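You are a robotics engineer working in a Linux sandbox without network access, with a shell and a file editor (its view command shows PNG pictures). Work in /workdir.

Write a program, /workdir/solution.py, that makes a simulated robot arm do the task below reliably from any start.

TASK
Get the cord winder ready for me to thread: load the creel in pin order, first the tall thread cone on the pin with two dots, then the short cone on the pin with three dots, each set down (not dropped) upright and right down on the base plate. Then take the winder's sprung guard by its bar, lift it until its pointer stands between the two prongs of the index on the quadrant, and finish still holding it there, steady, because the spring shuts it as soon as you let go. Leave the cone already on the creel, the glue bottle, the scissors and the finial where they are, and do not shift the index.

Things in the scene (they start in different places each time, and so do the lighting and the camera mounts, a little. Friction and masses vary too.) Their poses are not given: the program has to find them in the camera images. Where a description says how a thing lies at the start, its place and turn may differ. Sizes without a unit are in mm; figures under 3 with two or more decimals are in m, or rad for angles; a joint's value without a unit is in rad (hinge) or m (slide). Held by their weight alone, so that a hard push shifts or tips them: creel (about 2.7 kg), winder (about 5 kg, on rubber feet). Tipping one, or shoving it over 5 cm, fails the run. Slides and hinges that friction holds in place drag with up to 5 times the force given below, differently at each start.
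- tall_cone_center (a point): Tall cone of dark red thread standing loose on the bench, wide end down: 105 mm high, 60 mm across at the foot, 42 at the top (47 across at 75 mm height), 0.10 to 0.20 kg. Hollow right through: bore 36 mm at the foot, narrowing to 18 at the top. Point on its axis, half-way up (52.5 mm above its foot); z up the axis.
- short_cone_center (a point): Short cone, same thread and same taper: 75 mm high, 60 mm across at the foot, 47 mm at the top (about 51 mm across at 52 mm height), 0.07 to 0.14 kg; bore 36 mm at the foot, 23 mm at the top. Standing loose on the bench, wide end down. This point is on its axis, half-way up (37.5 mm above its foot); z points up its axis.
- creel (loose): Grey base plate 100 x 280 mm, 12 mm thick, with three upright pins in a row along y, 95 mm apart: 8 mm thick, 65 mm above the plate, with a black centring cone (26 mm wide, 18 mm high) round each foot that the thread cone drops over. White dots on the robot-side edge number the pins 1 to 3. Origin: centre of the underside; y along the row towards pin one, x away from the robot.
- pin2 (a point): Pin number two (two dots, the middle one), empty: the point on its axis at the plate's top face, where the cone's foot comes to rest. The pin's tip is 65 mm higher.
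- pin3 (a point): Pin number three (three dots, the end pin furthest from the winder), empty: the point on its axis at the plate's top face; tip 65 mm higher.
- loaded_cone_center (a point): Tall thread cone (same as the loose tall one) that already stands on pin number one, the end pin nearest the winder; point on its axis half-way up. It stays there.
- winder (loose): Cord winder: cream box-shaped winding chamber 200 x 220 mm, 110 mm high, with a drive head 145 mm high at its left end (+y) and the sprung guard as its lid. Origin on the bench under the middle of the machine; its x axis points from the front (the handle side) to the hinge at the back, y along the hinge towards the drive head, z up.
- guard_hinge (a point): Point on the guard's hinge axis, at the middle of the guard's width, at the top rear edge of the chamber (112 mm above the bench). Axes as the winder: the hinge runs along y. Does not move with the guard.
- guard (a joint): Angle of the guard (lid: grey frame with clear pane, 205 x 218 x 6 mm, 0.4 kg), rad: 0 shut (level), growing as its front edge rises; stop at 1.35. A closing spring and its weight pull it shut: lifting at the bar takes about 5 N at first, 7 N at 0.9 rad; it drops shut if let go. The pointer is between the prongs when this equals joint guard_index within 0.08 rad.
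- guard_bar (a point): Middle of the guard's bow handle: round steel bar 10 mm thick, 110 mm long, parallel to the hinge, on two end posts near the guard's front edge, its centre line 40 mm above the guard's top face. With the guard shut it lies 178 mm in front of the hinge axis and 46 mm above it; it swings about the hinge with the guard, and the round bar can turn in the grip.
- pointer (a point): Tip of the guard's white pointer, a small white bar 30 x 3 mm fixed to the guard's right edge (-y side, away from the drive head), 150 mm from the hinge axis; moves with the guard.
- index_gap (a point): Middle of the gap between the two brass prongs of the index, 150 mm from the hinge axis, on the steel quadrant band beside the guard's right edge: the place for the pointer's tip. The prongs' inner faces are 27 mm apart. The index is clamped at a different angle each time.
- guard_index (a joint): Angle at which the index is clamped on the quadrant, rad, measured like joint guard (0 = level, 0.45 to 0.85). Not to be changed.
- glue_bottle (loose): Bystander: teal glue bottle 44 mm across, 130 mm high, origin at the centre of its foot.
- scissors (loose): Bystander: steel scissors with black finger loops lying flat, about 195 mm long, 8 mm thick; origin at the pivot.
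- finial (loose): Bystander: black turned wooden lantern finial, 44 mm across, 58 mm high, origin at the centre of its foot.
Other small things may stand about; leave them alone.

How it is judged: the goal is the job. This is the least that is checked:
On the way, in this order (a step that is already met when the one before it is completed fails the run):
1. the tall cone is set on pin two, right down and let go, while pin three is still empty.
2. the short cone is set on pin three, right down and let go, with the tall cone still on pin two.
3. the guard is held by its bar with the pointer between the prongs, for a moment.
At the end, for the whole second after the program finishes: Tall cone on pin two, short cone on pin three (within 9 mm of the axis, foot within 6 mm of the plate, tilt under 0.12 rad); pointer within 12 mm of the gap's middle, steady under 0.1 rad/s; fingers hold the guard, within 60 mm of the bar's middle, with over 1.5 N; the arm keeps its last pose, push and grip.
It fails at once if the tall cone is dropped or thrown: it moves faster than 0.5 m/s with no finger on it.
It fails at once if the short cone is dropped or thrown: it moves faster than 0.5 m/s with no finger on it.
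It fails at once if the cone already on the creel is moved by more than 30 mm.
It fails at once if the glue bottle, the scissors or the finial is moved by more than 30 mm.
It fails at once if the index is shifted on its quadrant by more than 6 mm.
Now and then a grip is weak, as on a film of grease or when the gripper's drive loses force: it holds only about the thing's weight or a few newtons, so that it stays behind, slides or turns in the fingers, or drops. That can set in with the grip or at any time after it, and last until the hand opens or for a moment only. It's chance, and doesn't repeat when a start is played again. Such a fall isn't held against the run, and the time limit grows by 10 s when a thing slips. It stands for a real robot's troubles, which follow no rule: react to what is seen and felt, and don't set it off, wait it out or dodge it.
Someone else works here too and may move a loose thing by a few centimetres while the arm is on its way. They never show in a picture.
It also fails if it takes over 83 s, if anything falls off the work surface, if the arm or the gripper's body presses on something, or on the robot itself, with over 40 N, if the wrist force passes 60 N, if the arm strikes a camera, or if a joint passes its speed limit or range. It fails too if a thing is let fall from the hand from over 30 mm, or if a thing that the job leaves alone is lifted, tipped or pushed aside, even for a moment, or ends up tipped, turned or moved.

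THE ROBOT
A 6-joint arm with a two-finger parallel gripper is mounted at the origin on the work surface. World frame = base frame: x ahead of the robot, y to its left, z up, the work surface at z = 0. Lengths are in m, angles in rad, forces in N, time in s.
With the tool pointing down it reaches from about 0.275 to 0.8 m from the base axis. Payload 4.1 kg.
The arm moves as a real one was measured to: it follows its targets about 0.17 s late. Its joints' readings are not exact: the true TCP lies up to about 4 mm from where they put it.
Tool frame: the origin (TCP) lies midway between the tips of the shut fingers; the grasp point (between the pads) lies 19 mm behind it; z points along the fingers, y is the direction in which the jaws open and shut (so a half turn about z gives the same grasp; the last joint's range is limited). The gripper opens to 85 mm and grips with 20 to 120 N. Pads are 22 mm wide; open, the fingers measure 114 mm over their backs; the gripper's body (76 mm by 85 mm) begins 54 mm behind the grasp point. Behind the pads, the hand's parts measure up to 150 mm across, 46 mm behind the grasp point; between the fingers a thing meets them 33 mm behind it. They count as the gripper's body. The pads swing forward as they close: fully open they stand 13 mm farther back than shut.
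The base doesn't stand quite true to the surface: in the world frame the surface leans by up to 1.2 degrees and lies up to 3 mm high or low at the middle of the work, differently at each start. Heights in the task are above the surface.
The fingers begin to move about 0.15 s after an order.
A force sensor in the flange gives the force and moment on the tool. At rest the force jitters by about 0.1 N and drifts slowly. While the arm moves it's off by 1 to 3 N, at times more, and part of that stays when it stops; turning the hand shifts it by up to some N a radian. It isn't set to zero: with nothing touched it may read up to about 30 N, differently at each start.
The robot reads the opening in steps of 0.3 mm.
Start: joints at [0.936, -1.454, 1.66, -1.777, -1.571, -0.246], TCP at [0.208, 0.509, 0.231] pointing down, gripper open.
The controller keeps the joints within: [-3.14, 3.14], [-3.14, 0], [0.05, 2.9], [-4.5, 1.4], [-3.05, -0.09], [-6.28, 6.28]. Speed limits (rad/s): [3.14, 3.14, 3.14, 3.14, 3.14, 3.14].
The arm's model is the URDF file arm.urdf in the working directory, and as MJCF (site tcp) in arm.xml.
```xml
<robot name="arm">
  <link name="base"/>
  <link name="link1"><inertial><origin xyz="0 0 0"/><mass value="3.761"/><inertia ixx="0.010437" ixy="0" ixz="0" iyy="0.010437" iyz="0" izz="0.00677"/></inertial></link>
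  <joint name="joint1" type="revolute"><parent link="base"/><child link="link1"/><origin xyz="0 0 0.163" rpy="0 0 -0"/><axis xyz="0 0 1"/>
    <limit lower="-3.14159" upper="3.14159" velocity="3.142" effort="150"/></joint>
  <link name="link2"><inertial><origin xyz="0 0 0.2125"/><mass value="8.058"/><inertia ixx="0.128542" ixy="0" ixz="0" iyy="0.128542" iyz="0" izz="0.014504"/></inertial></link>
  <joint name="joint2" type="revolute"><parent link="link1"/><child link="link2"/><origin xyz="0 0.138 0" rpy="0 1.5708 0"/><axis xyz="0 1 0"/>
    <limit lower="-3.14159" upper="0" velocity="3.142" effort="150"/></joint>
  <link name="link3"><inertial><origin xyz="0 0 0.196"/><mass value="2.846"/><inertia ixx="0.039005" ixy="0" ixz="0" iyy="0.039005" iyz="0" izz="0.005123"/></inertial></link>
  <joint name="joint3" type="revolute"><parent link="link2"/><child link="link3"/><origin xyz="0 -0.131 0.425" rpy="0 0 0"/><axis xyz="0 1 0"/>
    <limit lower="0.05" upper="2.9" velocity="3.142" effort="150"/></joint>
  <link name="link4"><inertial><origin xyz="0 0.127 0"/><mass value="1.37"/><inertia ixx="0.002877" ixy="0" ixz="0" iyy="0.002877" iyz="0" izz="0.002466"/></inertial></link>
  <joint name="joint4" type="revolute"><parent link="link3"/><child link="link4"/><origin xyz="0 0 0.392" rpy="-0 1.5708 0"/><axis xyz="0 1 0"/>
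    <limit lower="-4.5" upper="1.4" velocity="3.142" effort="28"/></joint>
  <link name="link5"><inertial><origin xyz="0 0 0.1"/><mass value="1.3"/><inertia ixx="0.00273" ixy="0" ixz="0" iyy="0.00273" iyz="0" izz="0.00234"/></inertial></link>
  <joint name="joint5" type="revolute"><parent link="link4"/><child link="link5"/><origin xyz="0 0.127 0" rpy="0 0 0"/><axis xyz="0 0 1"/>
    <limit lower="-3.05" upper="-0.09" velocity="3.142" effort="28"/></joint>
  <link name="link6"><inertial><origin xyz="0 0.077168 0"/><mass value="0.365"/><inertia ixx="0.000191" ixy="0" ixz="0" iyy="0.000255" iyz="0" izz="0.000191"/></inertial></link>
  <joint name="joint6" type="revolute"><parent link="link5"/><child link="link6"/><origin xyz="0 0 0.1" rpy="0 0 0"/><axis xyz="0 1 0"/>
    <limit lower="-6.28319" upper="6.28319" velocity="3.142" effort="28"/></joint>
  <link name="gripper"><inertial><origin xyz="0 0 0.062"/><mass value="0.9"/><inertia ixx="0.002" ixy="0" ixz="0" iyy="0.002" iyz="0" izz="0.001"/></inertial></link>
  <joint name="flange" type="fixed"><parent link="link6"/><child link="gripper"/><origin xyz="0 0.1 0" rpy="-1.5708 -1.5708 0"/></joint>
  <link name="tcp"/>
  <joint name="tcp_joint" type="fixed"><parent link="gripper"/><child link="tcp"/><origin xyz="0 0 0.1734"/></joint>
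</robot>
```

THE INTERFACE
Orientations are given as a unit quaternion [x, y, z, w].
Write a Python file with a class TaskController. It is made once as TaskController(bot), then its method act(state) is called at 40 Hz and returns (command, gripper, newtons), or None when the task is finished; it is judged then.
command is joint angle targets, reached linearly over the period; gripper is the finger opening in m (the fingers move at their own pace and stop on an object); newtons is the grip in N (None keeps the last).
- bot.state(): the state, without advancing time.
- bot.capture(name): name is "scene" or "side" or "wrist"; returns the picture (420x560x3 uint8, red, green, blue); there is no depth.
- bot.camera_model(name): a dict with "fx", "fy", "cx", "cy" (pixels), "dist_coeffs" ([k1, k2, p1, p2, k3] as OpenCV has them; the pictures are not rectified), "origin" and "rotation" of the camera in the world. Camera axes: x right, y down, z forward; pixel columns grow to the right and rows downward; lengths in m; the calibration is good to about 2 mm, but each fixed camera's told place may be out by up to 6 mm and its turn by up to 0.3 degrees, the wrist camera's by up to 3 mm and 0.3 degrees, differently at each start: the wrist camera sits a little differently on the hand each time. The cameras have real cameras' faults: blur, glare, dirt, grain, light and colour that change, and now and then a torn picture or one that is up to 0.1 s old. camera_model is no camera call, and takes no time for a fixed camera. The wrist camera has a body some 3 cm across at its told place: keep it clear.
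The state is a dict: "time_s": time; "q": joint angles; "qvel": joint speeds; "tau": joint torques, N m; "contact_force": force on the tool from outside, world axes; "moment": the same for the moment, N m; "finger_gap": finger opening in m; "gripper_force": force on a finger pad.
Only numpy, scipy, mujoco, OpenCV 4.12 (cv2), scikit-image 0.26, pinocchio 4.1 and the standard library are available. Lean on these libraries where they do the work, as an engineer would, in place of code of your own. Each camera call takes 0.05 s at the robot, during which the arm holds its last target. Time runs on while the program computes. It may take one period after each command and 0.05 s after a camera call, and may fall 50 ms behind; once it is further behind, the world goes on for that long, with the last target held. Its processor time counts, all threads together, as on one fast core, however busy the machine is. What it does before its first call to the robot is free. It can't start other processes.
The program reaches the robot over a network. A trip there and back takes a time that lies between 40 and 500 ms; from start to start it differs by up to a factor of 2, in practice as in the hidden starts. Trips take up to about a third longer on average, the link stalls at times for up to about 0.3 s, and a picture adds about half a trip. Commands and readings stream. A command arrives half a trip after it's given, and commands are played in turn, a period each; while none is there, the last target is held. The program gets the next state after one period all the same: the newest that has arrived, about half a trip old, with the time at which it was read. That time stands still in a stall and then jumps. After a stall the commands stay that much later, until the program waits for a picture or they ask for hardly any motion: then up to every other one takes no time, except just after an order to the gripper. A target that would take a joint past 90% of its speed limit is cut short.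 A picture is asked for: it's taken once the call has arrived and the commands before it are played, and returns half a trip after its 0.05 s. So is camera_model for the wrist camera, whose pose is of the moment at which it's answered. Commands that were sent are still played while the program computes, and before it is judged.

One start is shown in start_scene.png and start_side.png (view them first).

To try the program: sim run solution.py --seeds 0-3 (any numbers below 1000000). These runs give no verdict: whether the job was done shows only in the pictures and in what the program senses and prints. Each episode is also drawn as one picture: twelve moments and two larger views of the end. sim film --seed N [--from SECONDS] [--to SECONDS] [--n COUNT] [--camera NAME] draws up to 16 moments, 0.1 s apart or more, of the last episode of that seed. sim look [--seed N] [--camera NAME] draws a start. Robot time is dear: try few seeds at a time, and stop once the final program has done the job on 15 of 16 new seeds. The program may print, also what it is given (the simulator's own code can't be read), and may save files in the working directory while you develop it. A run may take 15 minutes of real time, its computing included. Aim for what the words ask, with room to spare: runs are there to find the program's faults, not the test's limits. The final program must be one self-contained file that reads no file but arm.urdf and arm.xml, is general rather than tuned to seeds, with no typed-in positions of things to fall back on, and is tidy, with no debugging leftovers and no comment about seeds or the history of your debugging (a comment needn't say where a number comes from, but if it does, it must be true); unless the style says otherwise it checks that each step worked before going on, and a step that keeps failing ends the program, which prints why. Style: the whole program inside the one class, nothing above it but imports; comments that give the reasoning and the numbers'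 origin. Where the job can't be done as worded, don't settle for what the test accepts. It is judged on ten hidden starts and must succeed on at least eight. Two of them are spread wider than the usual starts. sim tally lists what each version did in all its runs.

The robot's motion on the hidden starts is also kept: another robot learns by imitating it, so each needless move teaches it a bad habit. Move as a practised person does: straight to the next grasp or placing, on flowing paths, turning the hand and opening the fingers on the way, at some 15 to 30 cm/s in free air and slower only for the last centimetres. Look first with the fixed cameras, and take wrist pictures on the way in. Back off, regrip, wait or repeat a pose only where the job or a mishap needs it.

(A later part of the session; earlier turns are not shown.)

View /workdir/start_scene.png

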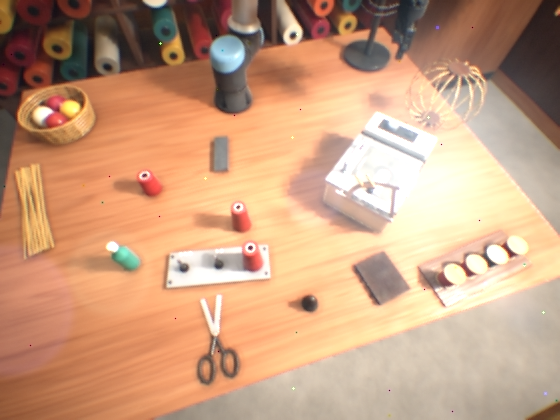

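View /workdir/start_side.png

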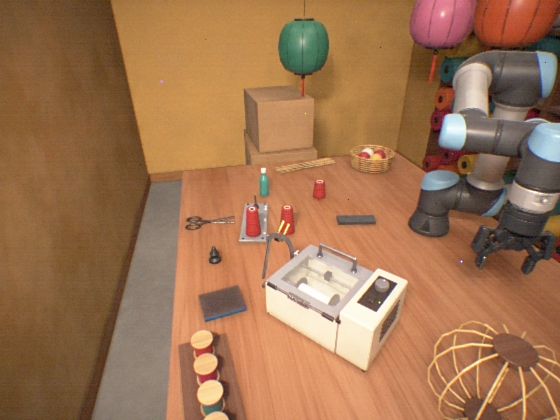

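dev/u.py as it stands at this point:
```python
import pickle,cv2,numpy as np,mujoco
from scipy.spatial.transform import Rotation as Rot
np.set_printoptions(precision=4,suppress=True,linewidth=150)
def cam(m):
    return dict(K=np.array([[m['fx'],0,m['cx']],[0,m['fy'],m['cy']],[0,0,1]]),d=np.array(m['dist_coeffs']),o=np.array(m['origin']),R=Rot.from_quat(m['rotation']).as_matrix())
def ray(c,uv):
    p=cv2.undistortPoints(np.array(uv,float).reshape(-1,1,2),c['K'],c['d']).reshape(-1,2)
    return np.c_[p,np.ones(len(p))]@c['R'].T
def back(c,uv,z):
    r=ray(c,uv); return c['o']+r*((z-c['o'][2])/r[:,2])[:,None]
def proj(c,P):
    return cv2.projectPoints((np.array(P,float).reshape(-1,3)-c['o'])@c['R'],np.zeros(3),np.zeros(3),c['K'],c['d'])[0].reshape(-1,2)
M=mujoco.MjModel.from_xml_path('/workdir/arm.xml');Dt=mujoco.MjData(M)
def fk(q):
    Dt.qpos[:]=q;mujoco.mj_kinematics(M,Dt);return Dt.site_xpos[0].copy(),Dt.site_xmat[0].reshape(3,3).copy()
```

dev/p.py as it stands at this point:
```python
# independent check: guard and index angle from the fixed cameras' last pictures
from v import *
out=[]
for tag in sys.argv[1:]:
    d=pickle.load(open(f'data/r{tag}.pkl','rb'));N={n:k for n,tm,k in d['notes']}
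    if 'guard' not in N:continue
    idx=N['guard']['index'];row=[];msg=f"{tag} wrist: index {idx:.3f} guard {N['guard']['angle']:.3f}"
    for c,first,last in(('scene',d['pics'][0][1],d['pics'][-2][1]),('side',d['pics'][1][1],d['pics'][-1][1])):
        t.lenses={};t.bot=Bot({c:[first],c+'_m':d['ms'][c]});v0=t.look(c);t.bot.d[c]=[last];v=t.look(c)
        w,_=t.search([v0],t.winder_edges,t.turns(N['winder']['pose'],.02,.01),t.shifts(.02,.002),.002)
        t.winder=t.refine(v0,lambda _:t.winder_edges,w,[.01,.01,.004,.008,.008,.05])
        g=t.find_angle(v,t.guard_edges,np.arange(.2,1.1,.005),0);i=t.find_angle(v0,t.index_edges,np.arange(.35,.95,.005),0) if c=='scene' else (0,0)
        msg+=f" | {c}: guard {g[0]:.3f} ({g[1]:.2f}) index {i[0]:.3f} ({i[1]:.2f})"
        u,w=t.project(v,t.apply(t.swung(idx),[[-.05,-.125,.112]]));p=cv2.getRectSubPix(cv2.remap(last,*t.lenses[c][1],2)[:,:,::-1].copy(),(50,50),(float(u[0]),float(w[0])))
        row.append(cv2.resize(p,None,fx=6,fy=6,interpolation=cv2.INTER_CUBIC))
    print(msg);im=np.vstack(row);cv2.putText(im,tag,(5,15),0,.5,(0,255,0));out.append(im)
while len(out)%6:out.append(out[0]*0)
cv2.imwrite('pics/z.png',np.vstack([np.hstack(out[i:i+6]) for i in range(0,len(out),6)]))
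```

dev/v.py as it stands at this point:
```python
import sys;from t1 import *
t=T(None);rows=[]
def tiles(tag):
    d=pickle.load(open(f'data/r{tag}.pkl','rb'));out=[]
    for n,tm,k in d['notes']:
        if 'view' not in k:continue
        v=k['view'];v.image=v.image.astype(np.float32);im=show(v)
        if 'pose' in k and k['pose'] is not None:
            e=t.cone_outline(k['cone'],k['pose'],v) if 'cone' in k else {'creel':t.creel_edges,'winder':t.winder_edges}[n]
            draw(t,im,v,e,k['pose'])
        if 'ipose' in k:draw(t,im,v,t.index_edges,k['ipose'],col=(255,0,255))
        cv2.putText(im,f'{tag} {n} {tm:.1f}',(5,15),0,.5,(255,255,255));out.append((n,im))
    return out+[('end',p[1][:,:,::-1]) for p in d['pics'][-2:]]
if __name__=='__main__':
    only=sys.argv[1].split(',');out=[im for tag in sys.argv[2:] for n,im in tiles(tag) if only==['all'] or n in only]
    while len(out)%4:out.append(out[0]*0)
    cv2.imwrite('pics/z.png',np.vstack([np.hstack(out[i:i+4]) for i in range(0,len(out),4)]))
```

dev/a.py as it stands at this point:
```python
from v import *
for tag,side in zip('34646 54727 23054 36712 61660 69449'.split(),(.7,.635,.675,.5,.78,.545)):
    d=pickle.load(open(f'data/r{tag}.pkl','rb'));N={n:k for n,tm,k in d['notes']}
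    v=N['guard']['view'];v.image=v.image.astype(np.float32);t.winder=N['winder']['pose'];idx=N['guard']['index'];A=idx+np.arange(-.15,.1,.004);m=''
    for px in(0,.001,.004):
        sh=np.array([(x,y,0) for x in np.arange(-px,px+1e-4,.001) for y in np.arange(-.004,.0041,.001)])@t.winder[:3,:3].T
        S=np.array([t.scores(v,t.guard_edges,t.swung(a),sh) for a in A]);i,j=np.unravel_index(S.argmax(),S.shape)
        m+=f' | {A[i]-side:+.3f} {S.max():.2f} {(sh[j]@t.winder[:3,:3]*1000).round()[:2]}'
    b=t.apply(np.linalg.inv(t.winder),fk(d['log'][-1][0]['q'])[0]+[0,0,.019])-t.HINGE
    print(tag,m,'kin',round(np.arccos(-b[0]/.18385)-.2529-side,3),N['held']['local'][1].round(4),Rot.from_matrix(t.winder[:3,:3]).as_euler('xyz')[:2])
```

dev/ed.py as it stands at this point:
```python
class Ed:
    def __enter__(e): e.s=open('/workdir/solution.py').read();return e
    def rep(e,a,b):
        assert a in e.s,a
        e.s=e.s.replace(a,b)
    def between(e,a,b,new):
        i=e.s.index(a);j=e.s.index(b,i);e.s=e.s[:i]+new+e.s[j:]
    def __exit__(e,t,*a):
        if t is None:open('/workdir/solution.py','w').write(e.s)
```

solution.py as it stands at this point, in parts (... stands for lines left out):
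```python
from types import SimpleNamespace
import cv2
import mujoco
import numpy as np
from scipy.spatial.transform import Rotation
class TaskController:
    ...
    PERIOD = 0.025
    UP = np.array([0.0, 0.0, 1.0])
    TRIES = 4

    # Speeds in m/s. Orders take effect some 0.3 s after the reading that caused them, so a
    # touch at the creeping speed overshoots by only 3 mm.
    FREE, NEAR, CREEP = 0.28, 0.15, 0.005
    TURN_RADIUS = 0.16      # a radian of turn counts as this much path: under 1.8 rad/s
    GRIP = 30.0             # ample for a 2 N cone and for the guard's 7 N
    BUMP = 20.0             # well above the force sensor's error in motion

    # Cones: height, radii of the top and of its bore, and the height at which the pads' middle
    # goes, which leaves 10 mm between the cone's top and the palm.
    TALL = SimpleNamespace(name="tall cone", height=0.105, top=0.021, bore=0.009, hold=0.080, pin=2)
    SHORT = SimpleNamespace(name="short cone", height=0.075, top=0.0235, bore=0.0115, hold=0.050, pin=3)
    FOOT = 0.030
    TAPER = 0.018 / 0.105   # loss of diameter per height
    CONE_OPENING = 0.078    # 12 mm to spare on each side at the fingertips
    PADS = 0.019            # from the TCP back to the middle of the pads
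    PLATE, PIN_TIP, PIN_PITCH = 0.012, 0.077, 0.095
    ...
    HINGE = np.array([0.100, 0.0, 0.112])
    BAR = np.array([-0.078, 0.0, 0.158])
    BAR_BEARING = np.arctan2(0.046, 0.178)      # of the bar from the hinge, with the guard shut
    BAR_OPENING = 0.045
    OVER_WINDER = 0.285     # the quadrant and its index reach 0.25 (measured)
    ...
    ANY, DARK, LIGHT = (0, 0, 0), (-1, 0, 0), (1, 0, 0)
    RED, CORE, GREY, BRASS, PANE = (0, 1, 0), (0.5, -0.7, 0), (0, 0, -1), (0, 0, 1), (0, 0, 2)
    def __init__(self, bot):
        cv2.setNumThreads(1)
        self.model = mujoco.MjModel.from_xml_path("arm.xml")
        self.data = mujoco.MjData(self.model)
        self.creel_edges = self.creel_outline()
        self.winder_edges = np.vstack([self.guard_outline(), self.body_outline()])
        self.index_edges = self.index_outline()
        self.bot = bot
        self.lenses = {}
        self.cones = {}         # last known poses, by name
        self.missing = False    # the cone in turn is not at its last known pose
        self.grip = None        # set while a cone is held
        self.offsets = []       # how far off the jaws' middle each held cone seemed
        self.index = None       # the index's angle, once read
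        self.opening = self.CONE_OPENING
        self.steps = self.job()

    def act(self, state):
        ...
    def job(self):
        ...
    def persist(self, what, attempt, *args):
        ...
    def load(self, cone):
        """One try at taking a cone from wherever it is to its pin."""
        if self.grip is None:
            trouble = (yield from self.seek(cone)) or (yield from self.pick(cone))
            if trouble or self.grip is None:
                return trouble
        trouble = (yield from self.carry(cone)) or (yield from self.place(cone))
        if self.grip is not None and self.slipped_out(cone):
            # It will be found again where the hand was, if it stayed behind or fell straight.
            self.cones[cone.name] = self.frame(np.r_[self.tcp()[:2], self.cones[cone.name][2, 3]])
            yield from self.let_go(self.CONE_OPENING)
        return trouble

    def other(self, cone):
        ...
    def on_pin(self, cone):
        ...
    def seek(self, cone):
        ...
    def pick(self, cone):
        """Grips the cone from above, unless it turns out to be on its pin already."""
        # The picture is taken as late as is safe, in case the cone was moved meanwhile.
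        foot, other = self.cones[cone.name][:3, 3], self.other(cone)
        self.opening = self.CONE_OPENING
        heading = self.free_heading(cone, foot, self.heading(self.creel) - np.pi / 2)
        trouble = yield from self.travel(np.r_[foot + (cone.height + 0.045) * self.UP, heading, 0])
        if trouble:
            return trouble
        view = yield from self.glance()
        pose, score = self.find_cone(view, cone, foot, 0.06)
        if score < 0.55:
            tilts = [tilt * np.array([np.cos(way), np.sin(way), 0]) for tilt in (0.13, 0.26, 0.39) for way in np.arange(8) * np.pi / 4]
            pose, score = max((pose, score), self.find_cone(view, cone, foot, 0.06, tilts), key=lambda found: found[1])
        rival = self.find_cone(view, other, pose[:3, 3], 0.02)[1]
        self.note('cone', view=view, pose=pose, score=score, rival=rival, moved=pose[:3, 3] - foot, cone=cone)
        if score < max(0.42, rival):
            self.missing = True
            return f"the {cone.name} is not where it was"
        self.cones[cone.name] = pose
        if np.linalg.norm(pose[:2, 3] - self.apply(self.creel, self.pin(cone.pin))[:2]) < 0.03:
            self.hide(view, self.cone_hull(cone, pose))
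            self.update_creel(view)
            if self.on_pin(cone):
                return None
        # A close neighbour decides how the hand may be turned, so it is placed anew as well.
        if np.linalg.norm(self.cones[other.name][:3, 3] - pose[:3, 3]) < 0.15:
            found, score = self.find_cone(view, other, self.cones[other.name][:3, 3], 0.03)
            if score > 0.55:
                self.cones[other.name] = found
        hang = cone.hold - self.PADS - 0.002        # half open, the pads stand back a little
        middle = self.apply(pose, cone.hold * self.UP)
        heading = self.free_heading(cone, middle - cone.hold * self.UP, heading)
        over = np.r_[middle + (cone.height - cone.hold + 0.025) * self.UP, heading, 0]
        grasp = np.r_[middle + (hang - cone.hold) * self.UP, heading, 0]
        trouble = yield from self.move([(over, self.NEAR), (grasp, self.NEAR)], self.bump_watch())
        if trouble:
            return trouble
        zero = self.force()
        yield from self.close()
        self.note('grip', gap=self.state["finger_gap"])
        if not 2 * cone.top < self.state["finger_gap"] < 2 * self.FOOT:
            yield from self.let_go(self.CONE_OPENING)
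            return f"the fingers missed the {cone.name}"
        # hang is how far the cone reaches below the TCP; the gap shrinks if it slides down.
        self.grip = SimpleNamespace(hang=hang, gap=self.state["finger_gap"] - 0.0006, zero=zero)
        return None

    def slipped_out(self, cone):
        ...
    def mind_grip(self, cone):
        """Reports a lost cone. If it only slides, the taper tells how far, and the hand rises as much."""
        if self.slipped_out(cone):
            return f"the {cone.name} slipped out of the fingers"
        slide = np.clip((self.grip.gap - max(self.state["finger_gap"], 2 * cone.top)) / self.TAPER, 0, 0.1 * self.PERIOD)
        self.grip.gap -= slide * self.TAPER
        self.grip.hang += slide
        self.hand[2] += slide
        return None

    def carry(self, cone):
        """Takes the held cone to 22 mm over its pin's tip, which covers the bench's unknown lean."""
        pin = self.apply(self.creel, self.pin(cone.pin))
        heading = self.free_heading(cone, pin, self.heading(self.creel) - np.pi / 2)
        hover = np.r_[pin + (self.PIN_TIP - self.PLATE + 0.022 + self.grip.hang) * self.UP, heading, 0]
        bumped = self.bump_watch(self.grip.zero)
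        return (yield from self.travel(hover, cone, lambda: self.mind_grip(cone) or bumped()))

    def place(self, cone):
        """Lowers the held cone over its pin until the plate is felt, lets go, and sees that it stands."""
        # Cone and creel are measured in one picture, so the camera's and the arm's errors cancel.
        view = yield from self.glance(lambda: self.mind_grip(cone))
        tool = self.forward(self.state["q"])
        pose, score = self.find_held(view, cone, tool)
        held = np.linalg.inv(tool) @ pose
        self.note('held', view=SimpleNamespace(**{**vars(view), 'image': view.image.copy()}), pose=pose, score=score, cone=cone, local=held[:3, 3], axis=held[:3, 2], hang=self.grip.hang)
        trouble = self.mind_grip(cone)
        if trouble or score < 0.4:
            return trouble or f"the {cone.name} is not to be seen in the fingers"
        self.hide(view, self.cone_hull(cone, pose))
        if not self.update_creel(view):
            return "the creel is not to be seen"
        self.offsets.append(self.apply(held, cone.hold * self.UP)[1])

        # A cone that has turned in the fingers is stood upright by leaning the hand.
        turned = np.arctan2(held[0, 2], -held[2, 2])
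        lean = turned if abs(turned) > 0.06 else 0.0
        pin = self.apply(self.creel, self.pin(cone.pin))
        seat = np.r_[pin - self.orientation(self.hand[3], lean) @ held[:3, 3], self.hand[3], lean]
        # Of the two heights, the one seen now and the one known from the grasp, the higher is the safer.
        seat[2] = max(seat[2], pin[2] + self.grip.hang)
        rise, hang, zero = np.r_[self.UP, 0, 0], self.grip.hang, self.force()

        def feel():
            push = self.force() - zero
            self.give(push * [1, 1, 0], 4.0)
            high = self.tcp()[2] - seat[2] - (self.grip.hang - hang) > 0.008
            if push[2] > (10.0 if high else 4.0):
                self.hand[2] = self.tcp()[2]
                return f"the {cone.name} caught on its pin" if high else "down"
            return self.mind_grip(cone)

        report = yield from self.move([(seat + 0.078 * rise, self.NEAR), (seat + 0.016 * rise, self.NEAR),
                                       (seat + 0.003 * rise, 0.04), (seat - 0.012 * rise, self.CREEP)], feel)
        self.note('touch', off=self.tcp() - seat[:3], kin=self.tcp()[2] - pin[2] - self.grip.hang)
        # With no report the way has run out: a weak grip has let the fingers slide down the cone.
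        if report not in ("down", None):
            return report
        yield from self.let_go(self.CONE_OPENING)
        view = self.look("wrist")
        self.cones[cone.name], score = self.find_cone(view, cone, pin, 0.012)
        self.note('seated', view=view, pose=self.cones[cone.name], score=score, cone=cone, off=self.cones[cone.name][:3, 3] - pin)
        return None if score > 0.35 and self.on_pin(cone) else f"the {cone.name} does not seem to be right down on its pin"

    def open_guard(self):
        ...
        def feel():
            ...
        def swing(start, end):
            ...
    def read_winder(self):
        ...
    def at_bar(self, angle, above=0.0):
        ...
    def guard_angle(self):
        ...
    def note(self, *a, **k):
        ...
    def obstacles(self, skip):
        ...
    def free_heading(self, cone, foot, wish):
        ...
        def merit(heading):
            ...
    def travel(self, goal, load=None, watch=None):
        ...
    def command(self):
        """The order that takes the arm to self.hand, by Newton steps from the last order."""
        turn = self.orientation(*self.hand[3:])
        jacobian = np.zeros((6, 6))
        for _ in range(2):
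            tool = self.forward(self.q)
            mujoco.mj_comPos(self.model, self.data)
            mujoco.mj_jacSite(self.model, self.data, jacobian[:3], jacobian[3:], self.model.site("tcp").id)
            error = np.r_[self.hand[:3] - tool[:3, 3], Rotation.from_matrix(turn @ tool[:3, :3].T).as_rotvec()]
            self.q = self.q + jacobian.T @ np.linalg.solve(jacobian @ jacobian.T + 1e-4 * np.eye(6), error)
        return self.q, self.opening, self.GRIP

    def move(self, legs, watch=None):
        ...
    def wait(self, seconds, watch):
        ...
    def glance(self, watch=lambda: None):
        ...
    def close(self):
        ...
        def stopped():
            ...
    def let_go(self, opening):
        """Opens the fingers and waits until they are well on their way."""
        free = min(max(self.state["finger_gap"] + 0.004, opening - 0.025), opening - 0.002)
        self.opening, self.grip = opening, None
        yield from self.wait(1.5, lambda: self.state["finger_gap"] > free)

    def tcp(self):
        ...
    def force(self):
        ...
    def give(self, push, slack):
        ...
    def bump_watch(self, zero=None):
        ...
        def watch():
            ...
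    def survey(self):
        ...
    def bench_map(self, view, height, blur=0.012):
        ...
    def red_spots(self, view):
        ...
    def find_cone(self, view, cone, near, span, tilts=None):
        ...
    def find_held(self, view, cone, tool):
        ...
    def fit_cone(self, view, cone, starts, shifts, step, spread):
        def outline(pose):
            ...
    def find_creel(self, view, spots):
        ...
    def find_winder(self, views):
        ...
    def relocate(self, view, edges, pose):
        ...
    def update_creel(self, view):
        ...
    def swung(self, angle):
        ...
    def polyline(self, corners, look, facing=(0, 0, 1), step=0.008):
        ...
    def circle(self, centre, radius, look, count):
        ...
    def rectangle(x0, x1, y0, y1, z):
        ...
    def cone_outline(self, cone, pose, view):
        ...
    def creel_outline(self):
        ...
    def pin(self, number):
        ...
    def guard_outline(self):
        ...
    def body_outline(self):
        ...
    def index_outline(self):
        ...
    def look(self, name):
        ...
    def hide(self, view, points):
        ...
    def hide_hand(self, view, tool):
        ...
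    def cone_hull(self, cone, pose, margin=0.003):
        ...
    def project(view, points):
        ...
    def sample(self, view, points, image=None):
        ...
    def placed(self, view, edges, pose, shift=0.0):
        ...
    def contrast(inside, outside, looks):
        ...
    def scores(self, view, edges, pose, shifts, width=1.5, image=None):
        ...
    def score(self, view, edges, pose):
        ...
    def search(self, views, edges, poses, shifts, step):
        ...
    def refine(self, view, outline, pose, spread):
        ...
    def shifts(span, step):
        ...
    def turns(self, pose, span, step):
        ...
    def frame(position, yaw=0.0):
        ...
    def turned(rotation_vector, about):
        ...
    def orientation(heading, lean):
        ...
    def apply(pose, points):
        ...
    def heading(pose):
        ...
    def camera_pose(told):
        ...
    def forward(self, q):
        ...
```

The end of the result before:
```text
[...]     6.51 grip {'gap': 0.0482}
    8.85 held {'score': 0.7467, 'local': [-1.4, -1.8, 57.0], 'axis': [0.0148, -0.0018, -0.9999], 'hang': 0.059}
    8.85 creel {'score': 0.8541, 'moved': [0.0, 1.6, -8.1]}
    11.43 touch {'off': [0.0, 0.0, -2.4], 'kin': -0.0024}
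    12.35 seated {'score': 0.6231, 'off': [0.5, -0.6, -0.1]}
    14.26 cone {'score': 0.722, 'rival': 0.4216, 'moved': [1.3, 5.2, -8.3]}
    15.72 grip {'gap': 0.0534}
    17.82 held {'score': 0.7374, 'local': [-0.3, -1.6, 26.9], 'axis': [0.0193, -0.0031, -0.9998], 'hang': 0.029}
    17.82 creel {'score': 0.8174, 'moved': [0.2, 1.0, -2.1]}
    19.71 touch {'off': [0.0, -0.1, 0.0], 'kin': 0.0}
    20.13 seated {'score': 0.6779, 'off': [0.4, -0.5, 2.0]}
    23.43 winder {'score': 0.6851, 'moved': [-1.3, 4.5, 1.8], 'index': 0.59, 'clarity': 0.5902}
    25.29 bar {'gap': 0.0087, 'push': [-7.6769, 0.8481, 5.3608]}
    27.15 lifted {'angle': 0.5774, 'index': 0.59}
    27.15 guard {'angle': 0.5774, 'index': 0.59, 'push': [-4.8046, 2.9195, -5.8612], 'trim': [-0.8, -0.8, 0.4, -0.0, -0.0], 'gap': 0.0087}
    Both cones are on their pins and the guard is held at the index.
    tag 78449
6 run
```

```bash
cd /workdir; cat > dev/g.py <<'E'
import sys;from u import *
for tag in sys.argv[1:]:
    d=pickle.load(open(f'data/r{tag}.pkl','rb'));L=d['log'];held=False;s=''
    for i,(st,h,o) in enumerate(L):
        if o>0:held=False
        elif not held and st['gripper_force']>15:held=True;g=st['finger_gap'];f=st['gripper_force'];s+=f"\n  grip {st['time_s']:.2f} {g*1000:.1f}:"
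        elif held and (abs(st['finger_gap']-g)>.0005 or abs(st['gripper_force']-f)>4):
            g=st['finger_gap'];f=st['gripper_force'];s+=f" [{st['time_s']:.2f} z{fk(st['q'])[0][2]*1000:.0f} {g*1000:.1f} {f:.0f}N]"
    print(tag,s)
E
python dev/g.py 32039 71792 00694 78449; python dev/p.py 32039 71792 38056 32141 00694 78449 2>&1 | tail -3
cat > dev/a.py <<'E'
from v import *
# per-feature residuals of the winder model along its x axis
R={}
G=t.guard_outline();B=t.body_outline();E=np.vstack([G,B]);alongy=abs(E[:,4])>.9
for tag in '34646 54727 23054 36712 61660 69449 32039 71792 38056 32141 00694 78449'.split():
    d=pickle.load(open(f'data/r{tag}.pkl','rb'));k={n:k for n,tm,k in d['notes']}['winder'];v=k['view'];v.image=v.image.astype(np.float32)
    for x,z in {(round(a,4),round(b,4)) for a,b in E[alongy][:,[0,2]]}:
        e=E[alongy&(abs(E[:,0]-x)<1e-4)&(abs(E[:,2]-z)<1e-4)].copy();e[:,6:9]*=.3;dx=np.arange(-.004,.0041,.0002)
        try:s=t.scores(v,e,k['pose'],dx[:,None]*k['pose'][:3,0],1.0);R.setdefault((x,z),[]).append(dx[s.argmax()]*1000)
        except Exception:pass
for k in sorted(R):print(np.array(k),np.round(R[k],1))
E
python dev/a.py
```

```text
32039 
  grip 6.24 47.7: [6.42 z53 47.2 32N] [6.49 z53 48.2 11N] [6.53 z53 48.5 6N] [6.73 z55 48.5 1N] [6.77 z57 48.0 2N] [6.83 z63 46.9 4N] [6.87 z69 44.7 35N]
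  grip 14.28 52.6:
  grip 22.69 8.7:
71792 
  grip 6.39 48.0: [6.42 z49 47.4 29N]
  grip 14.37 53.1:
  grip 23.94 8.7:
00694 
  grip 6.08 49.3: [6.09 z53 48.5 29N]
  grip 14.06 52.0: [14.31 z26 52.3 18N] [14.32 z26 52.6 12N] [14.38 z28 52.6 5N] [14.41 z30 50.9 36N]
  grip 23.70 8.7: [25.15 z223 8.7 29N]
78449 
  grip 6.51 48.2:
  grip 15.72 53.4:
  grip 25.29 8.7:
    g=t.find_angle(v,t.guard_edges,np.arange(.2,1.1,.005),0);i=t.find_angle(v0,t.index_edges,np.arange(.35,.95,.005),0) if c=='scene' else (0,0)
      ^^^^^^^^^^^^
AttributeError: 'TaskController' object has no attribute 'find_angle'. Did you mean: 'guard_angle'?
[-0.107  0.118] [0.2 0.  0.2 0.2 0.4 0.2 0.4 0.2 0.2 0.2 0.  0. ]
[-0.1    0.144] [4.  3.2 1.6 2.8 2.8 3.2 2.6 3.6 0.8 2.4 2.6 1.6]
[-0.083  0.158] [0.4 2.6 3.4 4.  4.  0.2 4.  4.  0.2 0.4 0.2 0. ]
[-0.073  0.158] [-4.   0.  -2.  -1.6 -0.6 -3.4 -1.2 -0.2 -0.2 -4.   0.   0. ]
[-0.07   0.146] [ 0.4  0.4 -0.4  0.2  0.4  0.4  0.4  0.6  0.6  0.6  0.6  0.4]
[-0.065  0.114] [ 0.  -0.2  0.  -0.2  0.2  0.2  0.   0.2  0.2  0.2  0.4 -0.2]
[-0.061  0.118] [ 4.   0.2 -0.6  2.8  4.   0.   0.   0.  -0.2  0.  -0.4 -0.4]
[-0.035  0.114] [ 0.2  1.   0.6 -4.   0.4  0.8 -3.6  0.2  0.8  0.8  1.   0.6]
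[0.05  0.146] [-0.2  0.   0.4  0.  -0.4  0.  -0.2 -1.2 -0.4  0.  -1.2 -0.2]
[0.071 0.118] [-1.2 -0.2 -1.2 -1.2 -1.2 -0.4 -1.4 -0.6 -0.6 -0.8 -0.2 -0.2]
[0.1   0.144] [-4.  -4.  -3.  -4.  -3.8 -4.  -3.8 -4.  -4.  -4.  -4.  -4. ]
```

```bash
cd /workdir; cat > dev/e3.py <<'E'
from ed import Ed
with Ed() as e:
    e.rep('''        self.hand[2] += slide
''','''        self.hand[2] += slide
        if slide > 0:
            self.squeeze = self.TIGHT
''')
    e.rep("If it only slides, the taper tells how far, and the hand rises as much.","If it only slides, the taper tells how far: the hand rises as much and grips harder.")
    e.rep("    GRIP = 30.0             # ample for a 2 N cone and for the guard's 7 N\n","    GRIP, TIGHT = 30.0, 60.0    # 30 N is ample for a 2 N cone and for the guard's 7 N\n")
    e.rep("return self.q, self.opening, self.GRIP","return self.q, self.opening, self.squeeze")
    e.rep("self.opening, self.grip = opening, None","self.opening, self.squeeze, self.grip = opening, self.GRIP, None")
    e.rep("        self.opening = self.CONE_OPENING\n        self.steps","        self.opening, self.squeeze = self.CONE_OPENING, self.GRIP\n        self.steps")
    e.between("        bumped = self.bump_watch(self.grip.zero)","    def place(",'''        bumped, start = self.bump_watch(self.grip.zero), self.hand.copy()
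        foot = self.cones[cone.name][:3, 3]
        weak = f"the grip on the {cone.name} is weak"

        def watch():
            # A grip that fails while the cone is still over its place is best renewed there.
            if self.state["gripper_force"] < 0.3 * self.GRIP and np.linalg.norm(self.tcp()[:2] - foot[:2]) < 0.01:
                return self.mind_grip(cone) or weak
            return self.mind_grip(cone) or bumped()

        trouble = yield from self.travel(hover, cone, watch)
        if trouble == weak:
            yield from self.wait(0.3, lambda: self.mind_grip(cone))     # the arm is still catching up
            start[2] = foot[2] + self.grip.hang
            if (yield from self.lower(cone, start, self.grip.zero)) is None:
                yield from self.let_go(self.CONE_OPENING)
        return trouble

    def lower(self, cone, seat, zero):
        """Lowers the held cone until it is felt to stand; seat is the hand's pose at which it should."""
        hang = self.grip.hang

        def feel():
            push = self.force() - zero
            self.give(push * [1, 1, 0], 4.0)
            high = self.tcp()[2] - seat[2] - (self.grip.hang - hang) > 0.008
            if push[2] > (10.0 if high else 4.0):
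                self.hand[2] = self.tcp()[2]
                return f"the {cone.name} caught on something" if high else "down"
            return self.mind_grip(cone)

        # The hand is lined up while the cone's foot is still a centimetre over a pin's tip.
        legs = [(0.078, self.NEAR), (0.016, self.NEAR), (0.003, 0.04), (-0.012, self.CREEP)]
        report = yield from self.move([(np.r_[seat[:2], min(seat[2] + above, self.hand[2]), seat[3:]], speed)
                                       for above, speed in legs], feel)
        # If the way runs out unfelt, a weak grip has let the fingers slide down the standing cone.
        return None if report == "down" else report

''')
    e.between("        rise, hang, zero =","        yield from self.let_go(self.CONE_OPENING)\n        view = self.look","""        trouble = yield from self.lower(cone, seat, self.force())
        self.note('touch', off=self.tcp() - seat[:3], kin=self.tcp()[2] - pin[2] - self.grip.hang)
        if trouble:
            return trouble
""")
E
python dev/e3.py
python - <<'E'
s=open('/workdir/dev/p.py').read()
s=s.replace("out=[]\n","""out=[]
G=t.guard_outline();t.guard_edges=G[abs(G[:,2]-.118)<1e-4]
def fa(v,e,A,_):
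    S=[t.score(v,e,t.swung(a)) for a in A];return A[np.argmax(S)],max(S)
t.find_angle=fa
""",1)
open('/workdir/dev/p.py','w').write(s)
E
python dev/p.py 32039 71792 38056 32141 00694 78449;  sim run dev/run.py --seeds 16-23 | grep -v drawn > dev/o.txt; grep -vE " (creel|held|grip|lifted|touch) \{" dev/o.txt
```

```text
32039 wrist: index 0.535 guard 0.530 | scene: guard 0.490 (0.56) index 0.460 (0.40) | side: guard 0.525 (0.60) index 0.000 (0.00)
71792 wrist: index 0.865 guard 0.856 | scene: guard 0.835 (0.54) index 0.850 (0.40) | side: guard 0.850 (0.40) index 0.000 (0.00)
38056 wrist: index 0.730 guard 0.720 | scene: guard 0.730 (0.44) index 0.715 (0.39) | side: guard 0.715 (0.59) index 0.000 (0.00)
32141 wrist: index 0.545 guard 0.536 | scene: guard 0.555 (0.60) index 0.540 (0.34) | side: guard 0.545 (0.66) index 0.000 (0.00)
seed 16: ran (25.63 s, 0.63 s of it while the program computed)
  peaks (forces smoothed over 0.04 s; joint_speed as a share of its limit): {'wrist_N': 12.71, 'joint_speed': 0.36}; upsets: ['tall_cone was moved 20 mm at 3.3 s']
  printed:
    4.35 cone {'score': 0.7014, 'rival': 0.4186, 'moved': [17.0, -1.1, 1.1]}
    10.29 seated {'score': 0.6411, 'off': [0.2, -0.5, 1.8]}
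    12.14 cone {'score': 0.7117, 'rival': 0.3957, 'moved': [1.1, -3.4, 4.1]}
    17.57 seated {'score': 0.6608, 'off': [0.0, -0.5, 3.4]}
    19.87 winder {'score': 0.6402, 'moved': [-10.3, -1.2, 1.9], 'index': 0.83, 'clarity': 0.5408}
    21.73 bar {'gap': 0.0087, 'push': [-4.9394, 0.6598, 1.6367]}
    24.03 guard {'angle': 0.8227, 'index': 0.83, 'push': [-7.01, 3.216, -3.8732], 'trim': [-0.4, -0.1, 0.3, 0.0, 0.0], 'gap': 0.0087}
    Both cones are on their pins and the guard is held at the index.
    tag 55617
seed 17: ran (26.05 s, 0.66 s of it while the program computed)
  peaks (forces smoothed over 0.04 s; joint_speed as a share of its limit): {'wrist_N': 11.83, 'joint_speed': 0.35}
  printed:
    4.13 cone {'score': 0.7523, 'rival': 0.5736, 'moved': [-1.4, 4.7, -6.6]}
    10.55 seated {'score': 0.6925, 'off': [-0.1, -0.1, 0.8]}
    12.30 cone {'score': 0.7818, 'rival': 0.4849, 'moved': [2.2, 3.4, 1.0]}
    17.93 seated {'score': 0.7235, 'off': [-0.3, -0.1, 2.2]}
    20.84 winder {'score': 0.7132, 'moved': [-1.6, 0.4, 3.6], 'index': 0.51, 'clarity': 0.7745}
    22.69 bar {'gap': 0.0087, 'push': [-11.5947, 1.7417, 4.4982]}
    24.39 guard {'angle': 0.4971, 'index': 0.51, 'push': [-5.658, -1.6446, -4.9231], 'trim': [-0.5, -0.7, 0.4, -0.0, -0.0], 'gap': 0.0087}
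    Both cones are on their pins and the guard is held at the index.
    tag 80784
seed 18: ran (28.1 s, 0.88 s of it while the program computed)
  peaks (forces smoothed over 0.04 s; joint_speed as a share of its limit): {'wrist_N': 17.24, 'joint_speed': 0.29}; upsets: ['tall_cone was moved 35 mm at 4.2 s']
  printed:
    5.07 cone {'score': 0.6624, 'rival': 0.5511, 'moved': [28.0, 20.1, -5.9]}
    12.03 seated {'score': 0.5513, 'off': [0.6, 0.7, 0.6]}
    14.22 cone {'score': 0.701, 'rival': 0.3963, 'moved': [-2.5, 4.3, -4.4]}
    19.85 seated {'score': 0.5692, 'off': [-0.2, -1.9, 2.4]}
    22.82 winder {'score': 0.6621, 'moved': [-8.1, 0.6, 1.6], 'index': 0.5, 'clarity': 0.7546}
    24.71 bar {'gap': 0.0087, 'push': [-13.7777, 0.4852, 8.8162]}
    26.38 guard {'angle': 0.4834, 'index': 0.5, 'push': [-4.2085, 1.1114, -6.3367], 'trim': [-0.9, -1.0, 0.4, 0.0, 0.0], 'gap': 0.0087}
    Both cones are on their pins and the guard is held at the index.
    tag 71780
seed 19: ran (27.26 s, 0.62 s of it while the program computed)
  peaks (forces smoothed over 0.04 s; joint_speed as a share of its limit): {'wrist_N': 16.98, 'joint_speed': 0.28}
  printed:
    3.97 cone {'score': 0.6632, 'rival': 0.5415, 'moved': [9.3, 3.5, -5.7]}
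    10.02 seated {'score': 0.5703, 'off': [-0.4, -0.4, 0.9]}
    11.67 cone {'score': 0.7047, 'rival': 0.4111, 'moved': [6.8, 5.8, -10.0]}
    19.08 seated {'score': 0.6458, 'off': [-0.6, -1.7, 3.1]}
    22.19 winder {'score': 0.6526, 'moved': [7.3, -1.3, 0.8], 'index': 0.46, 'clarity': 0.8432}
    24.04 bar {'gap': 0.0087, 'push': [-12.3163, 1.3032, 7.3587]}
    25.64 guard {'angle': 0.4441, 'index': 0.46, 'push': [-3.4755, -2.0332, -5.8406], 'trim': [-0.7, -0.9, 0.4, 0.0, 0.0], 'gap': 0.0087}
    Both cones are on their pins and the guard is held at the index.
    tag 76035
seed 20: ran (27.21 s, 0.63 s of it while the program computed)
  peaks (forces smoothed over 0.04 s; joint_speed as a share of its limit): {'wrist_N': 14.6, 'joint_speed': 0.6}; upsets: ['tall_cone was moved 26 mm at 3.3 s']
  printed:
    4.45 cone {'score': 0.7322, 'rival': 0.5235, 'moved': [-19.5, 24.6, -3.9]}
    11.13 seated {'score': 0.6839, 'off': [0.1, -0.8, 1.6]}
    13.03 cone {'score': 0.7458, 'rival': 0.4663, 'moved': [0.6, 7.3, -3.7]}
    18.73 seated {'score': 0.7012, 'off': [-0.0, -0.2, 2.0]}
    21.64 winder {'score': 0.6316, 'moved': [-8.3, 5.9, -4.0], 'index': 0.685, 'clarity': 0.7172}
    23.52 bar {'gap': 0.0087, 'push': [-15.4112, 0.6672, 6.8174]}
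    25.54 guard {'angle': 0.6675, 'index': 0.685, 'push': [-3.5614, 9.4019, -8.2228], 'trim': [-1.7, 0.2, 0.3, -0.0, 0.0], 'gap': 0.0087}
    Both cones are on their pins and the guard is held at the index.
    tag 10480
seed 21: ran (4.46 s, 1.74 s of it while the program computed)
  peaks (forces smoothed over 0.04 s; joint_speed as a share of its limit): {'wrist_N': 0.03, 'joint_speed': 0.0}
  printed:
    Stopped: the fixed cameras do not show the winder, the creel and two loose cones
    tag 45095
seed 22: ran (26.15 s, 0.66 s of it while the program computed)
  peaks (forces smoothed over 0.04 s; joint_speed as a share of its limit): {'wrist_N': 8.95, 'joint_speed': 0.39}
  printed:
    4.45 cone {'score': 0.7371, 'rival': 0.5724, 'moved': [4.3, 5.4, -4.8]}
    10.95 seated {'score': 0.6988, 'off': [0.1, -0.3, 2.6]}
    12.72 cone {'score': 0.7466, 'rival': 0.4535, 'moved': [3.9, 0.2, -6.6]}
    18.18 seated {'score': 0.7029, 'off': [0.1, -0.2, 3.0]}
    20.86 winder {'score': 0.6529, 'moved': [-1.7, -0.1, -4.2], 'index': 0.6, 'clarity': 0.7276}
    22.71 bar {'gap': 0.0087, 'push': [-2.363, 0.614, 1.9473]}
    24.58 guard {'angle': 0.5946, 'index': 0.6, 'push': [-3.8692, -3.7218, -6.8496], 'trim': [0.0, 0.0, 0.0, -0.0, 0.0], 'gap': 0.0087}
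    Both cones are on their pins and the guard is held at the index.
    tag 76632
seed 23: ran (25.39 s, 0.64 s of it while the program computed)
  peaks (forces smoothed over 0.04 s; joint_speed as a share of its limit): {'wrist_N': 9.62, 'joint_speed': 0.45}; upsets: ['tall_cone was moved 27 mm at 3.2 s']
  printed:
    4.31 cone {'score': 0.7655, 'rival': 0.5953, 'moved': [30.3, 20.9, 0.8]}
    10.67 seated {'score': 0.7061, 'off': [-0.4, -1.3, 2.9]}
    12.28 cone {'score': 0.7781, 'rival': 0.4808, 'moved': [-3.2, -0.5, 1.7]}
    17.70 seated {'score': 0.731, 'off': [-0.5, -0.5, 3.2]}
    20.31 winder {'score': 0.6893, 'moved': [-1.2, -2.5, 2.3], 'index': 0.45, 'clarity': 0.5929}
    22.24 bar {'gap': 0.0087, 'push': [-0.8946, 0.7371, 1.7227]}
    23.82 guard {'angle': 0.4439, 'index': 0.45, 'push': [-3.2024, 0.8635, -6.7272], 'trim': [-0.0, -0.0, 0.0, -0.0, 0.0], 'gap': 0.0087}
    Both cones are on their pins and the guard is held at the index.
    tag 84914
8 run
Traceback (most recent call last):
  File "/workdir/dev/p.py", line 16, in <module>
    g=t.find_angle(v,t.guard_edges,np.arange(.2,1.1,.005),0);i=t.find_angle(v0,t.index_edges,np.arange(.35,.95,.005),0) if c=='scene' else (0,0)
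  File "/workdir/dev/p.py", line 6, in fa
    S=[t.score(v,e,t.swung(a)) for a in A];return A[np.argmax(S)],max(S)
       ~~~~~~~^^^^^^^^^^^^^^^^
  File "/workdir/solution.py", line 808, in score
    return self.scores(view, edges, pose, np.zeros((1, 3)))[0]
           ~~~~~~~~~~~^^^^^^^^^^^^^^^^^^^^^^^^^^^^^^^^^^^^^
  File "/workdir/solution.py", line 800, in scores
    inside, outside = (self.sample(view, shifts.astype(np.float32)[:, None] + np.float32(points + sign * width * inwards), image)
    ^^^^^^^^^^^^^^^
  File "/workdir/solution.py", line 800, in <genexpr>
    inside, outside = (self.sample(view, shifts.astype(np.float32)[:, None] + np.float32(points + sign * width * inwards), image)
                       ~~~~~~~~~~~^^^^^^^^^^^^^^^^^^^^^^^^^^^^^^^^^^^^^^^^^^^^^^^^^^^^^^^^^^^^^^^^^^^^^^^^^^^^^^^^^^^^^^^^^^^^^^^
  File "/workdir/solution.py", line 777, in sample
    return cv2.remap(view.image if image is None else image, *self.project(view, points), cv2.INTER_LINEAR)
           ~~~~~~~~~^^^^^^^^^^^^^^^^^^^^^^^^^^^^^^^^^^^^^^^^^^^^^^^^^^^^^^^^^^^^^^^^^^^^^^^^^^^^^^^^^^^^^^^
cv2.error: OpenCV(4.12.0) /io/opencv/modules/imgproc/src/imgwarp.cpp:1703: error: (-215:Assertion failed) !_map1.empty() in function 'remap'
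```

```bash
cd /workdir; wc -l solution.py; grep -n "def " solution.py | awk '{print $3}' | sort | uniq -d; python dev/g.py 76035; cat > dev/a.py <<'E'
from v import *
d=pickle.load(open('data/r45095.pkl','rb'))
t.bot=Bot({'scene':[d['pics'][0][1]],'side':[d['pics'][1][1]],'scene_m':d['ms']['scene'],'side_m':d['ms']['side']})
v,s=t.look('scene'),t.look('side');w=t.find_winder([v,s]);sp=t.red_spots(v);print(w,sp,t.find_creel(v,sp))
g=lambda a,lo,hi:cv2.cvtColor(np.clip((a-lo)/(hi-lo)*255,0,255).astype(np.uint8),cv2.COLOR_GRAY2BGR)
cv2.imwrite('pics/z.png',cv2.resize(np.vstack([np.hstack([d['pics'][0][1][:,:,::-1],d['pics'][1][1][:,:,::-1]]),np.hstack([g(v.image[...,1],-.2,.8),g(v.image[...,2],-.2,1.2)])]),None,fx=1.6,fy=1.6))
E
python dev/a.py
```

View /workdir/pics/z.png

```text
894 solution.py
feel():
watch():
76035 
  grip 5.47 48.0:
  grip 13.23 52.6: [15.59 z97 50.7 34N] [15.92 z71 49.6 66N]
  grip 24.04 8.7:
[[ 0.696  -0.7181  0.0016  0.4694]
 [ 0.7181  0.696  -0.0011  0.2962]
 [-0.0003  0.0019  1.      0.001 ]
 [ 0.      0.      0.      1.    ]] [array([ 0.4741, -0.367 , -0.0007])] (None, None)
```

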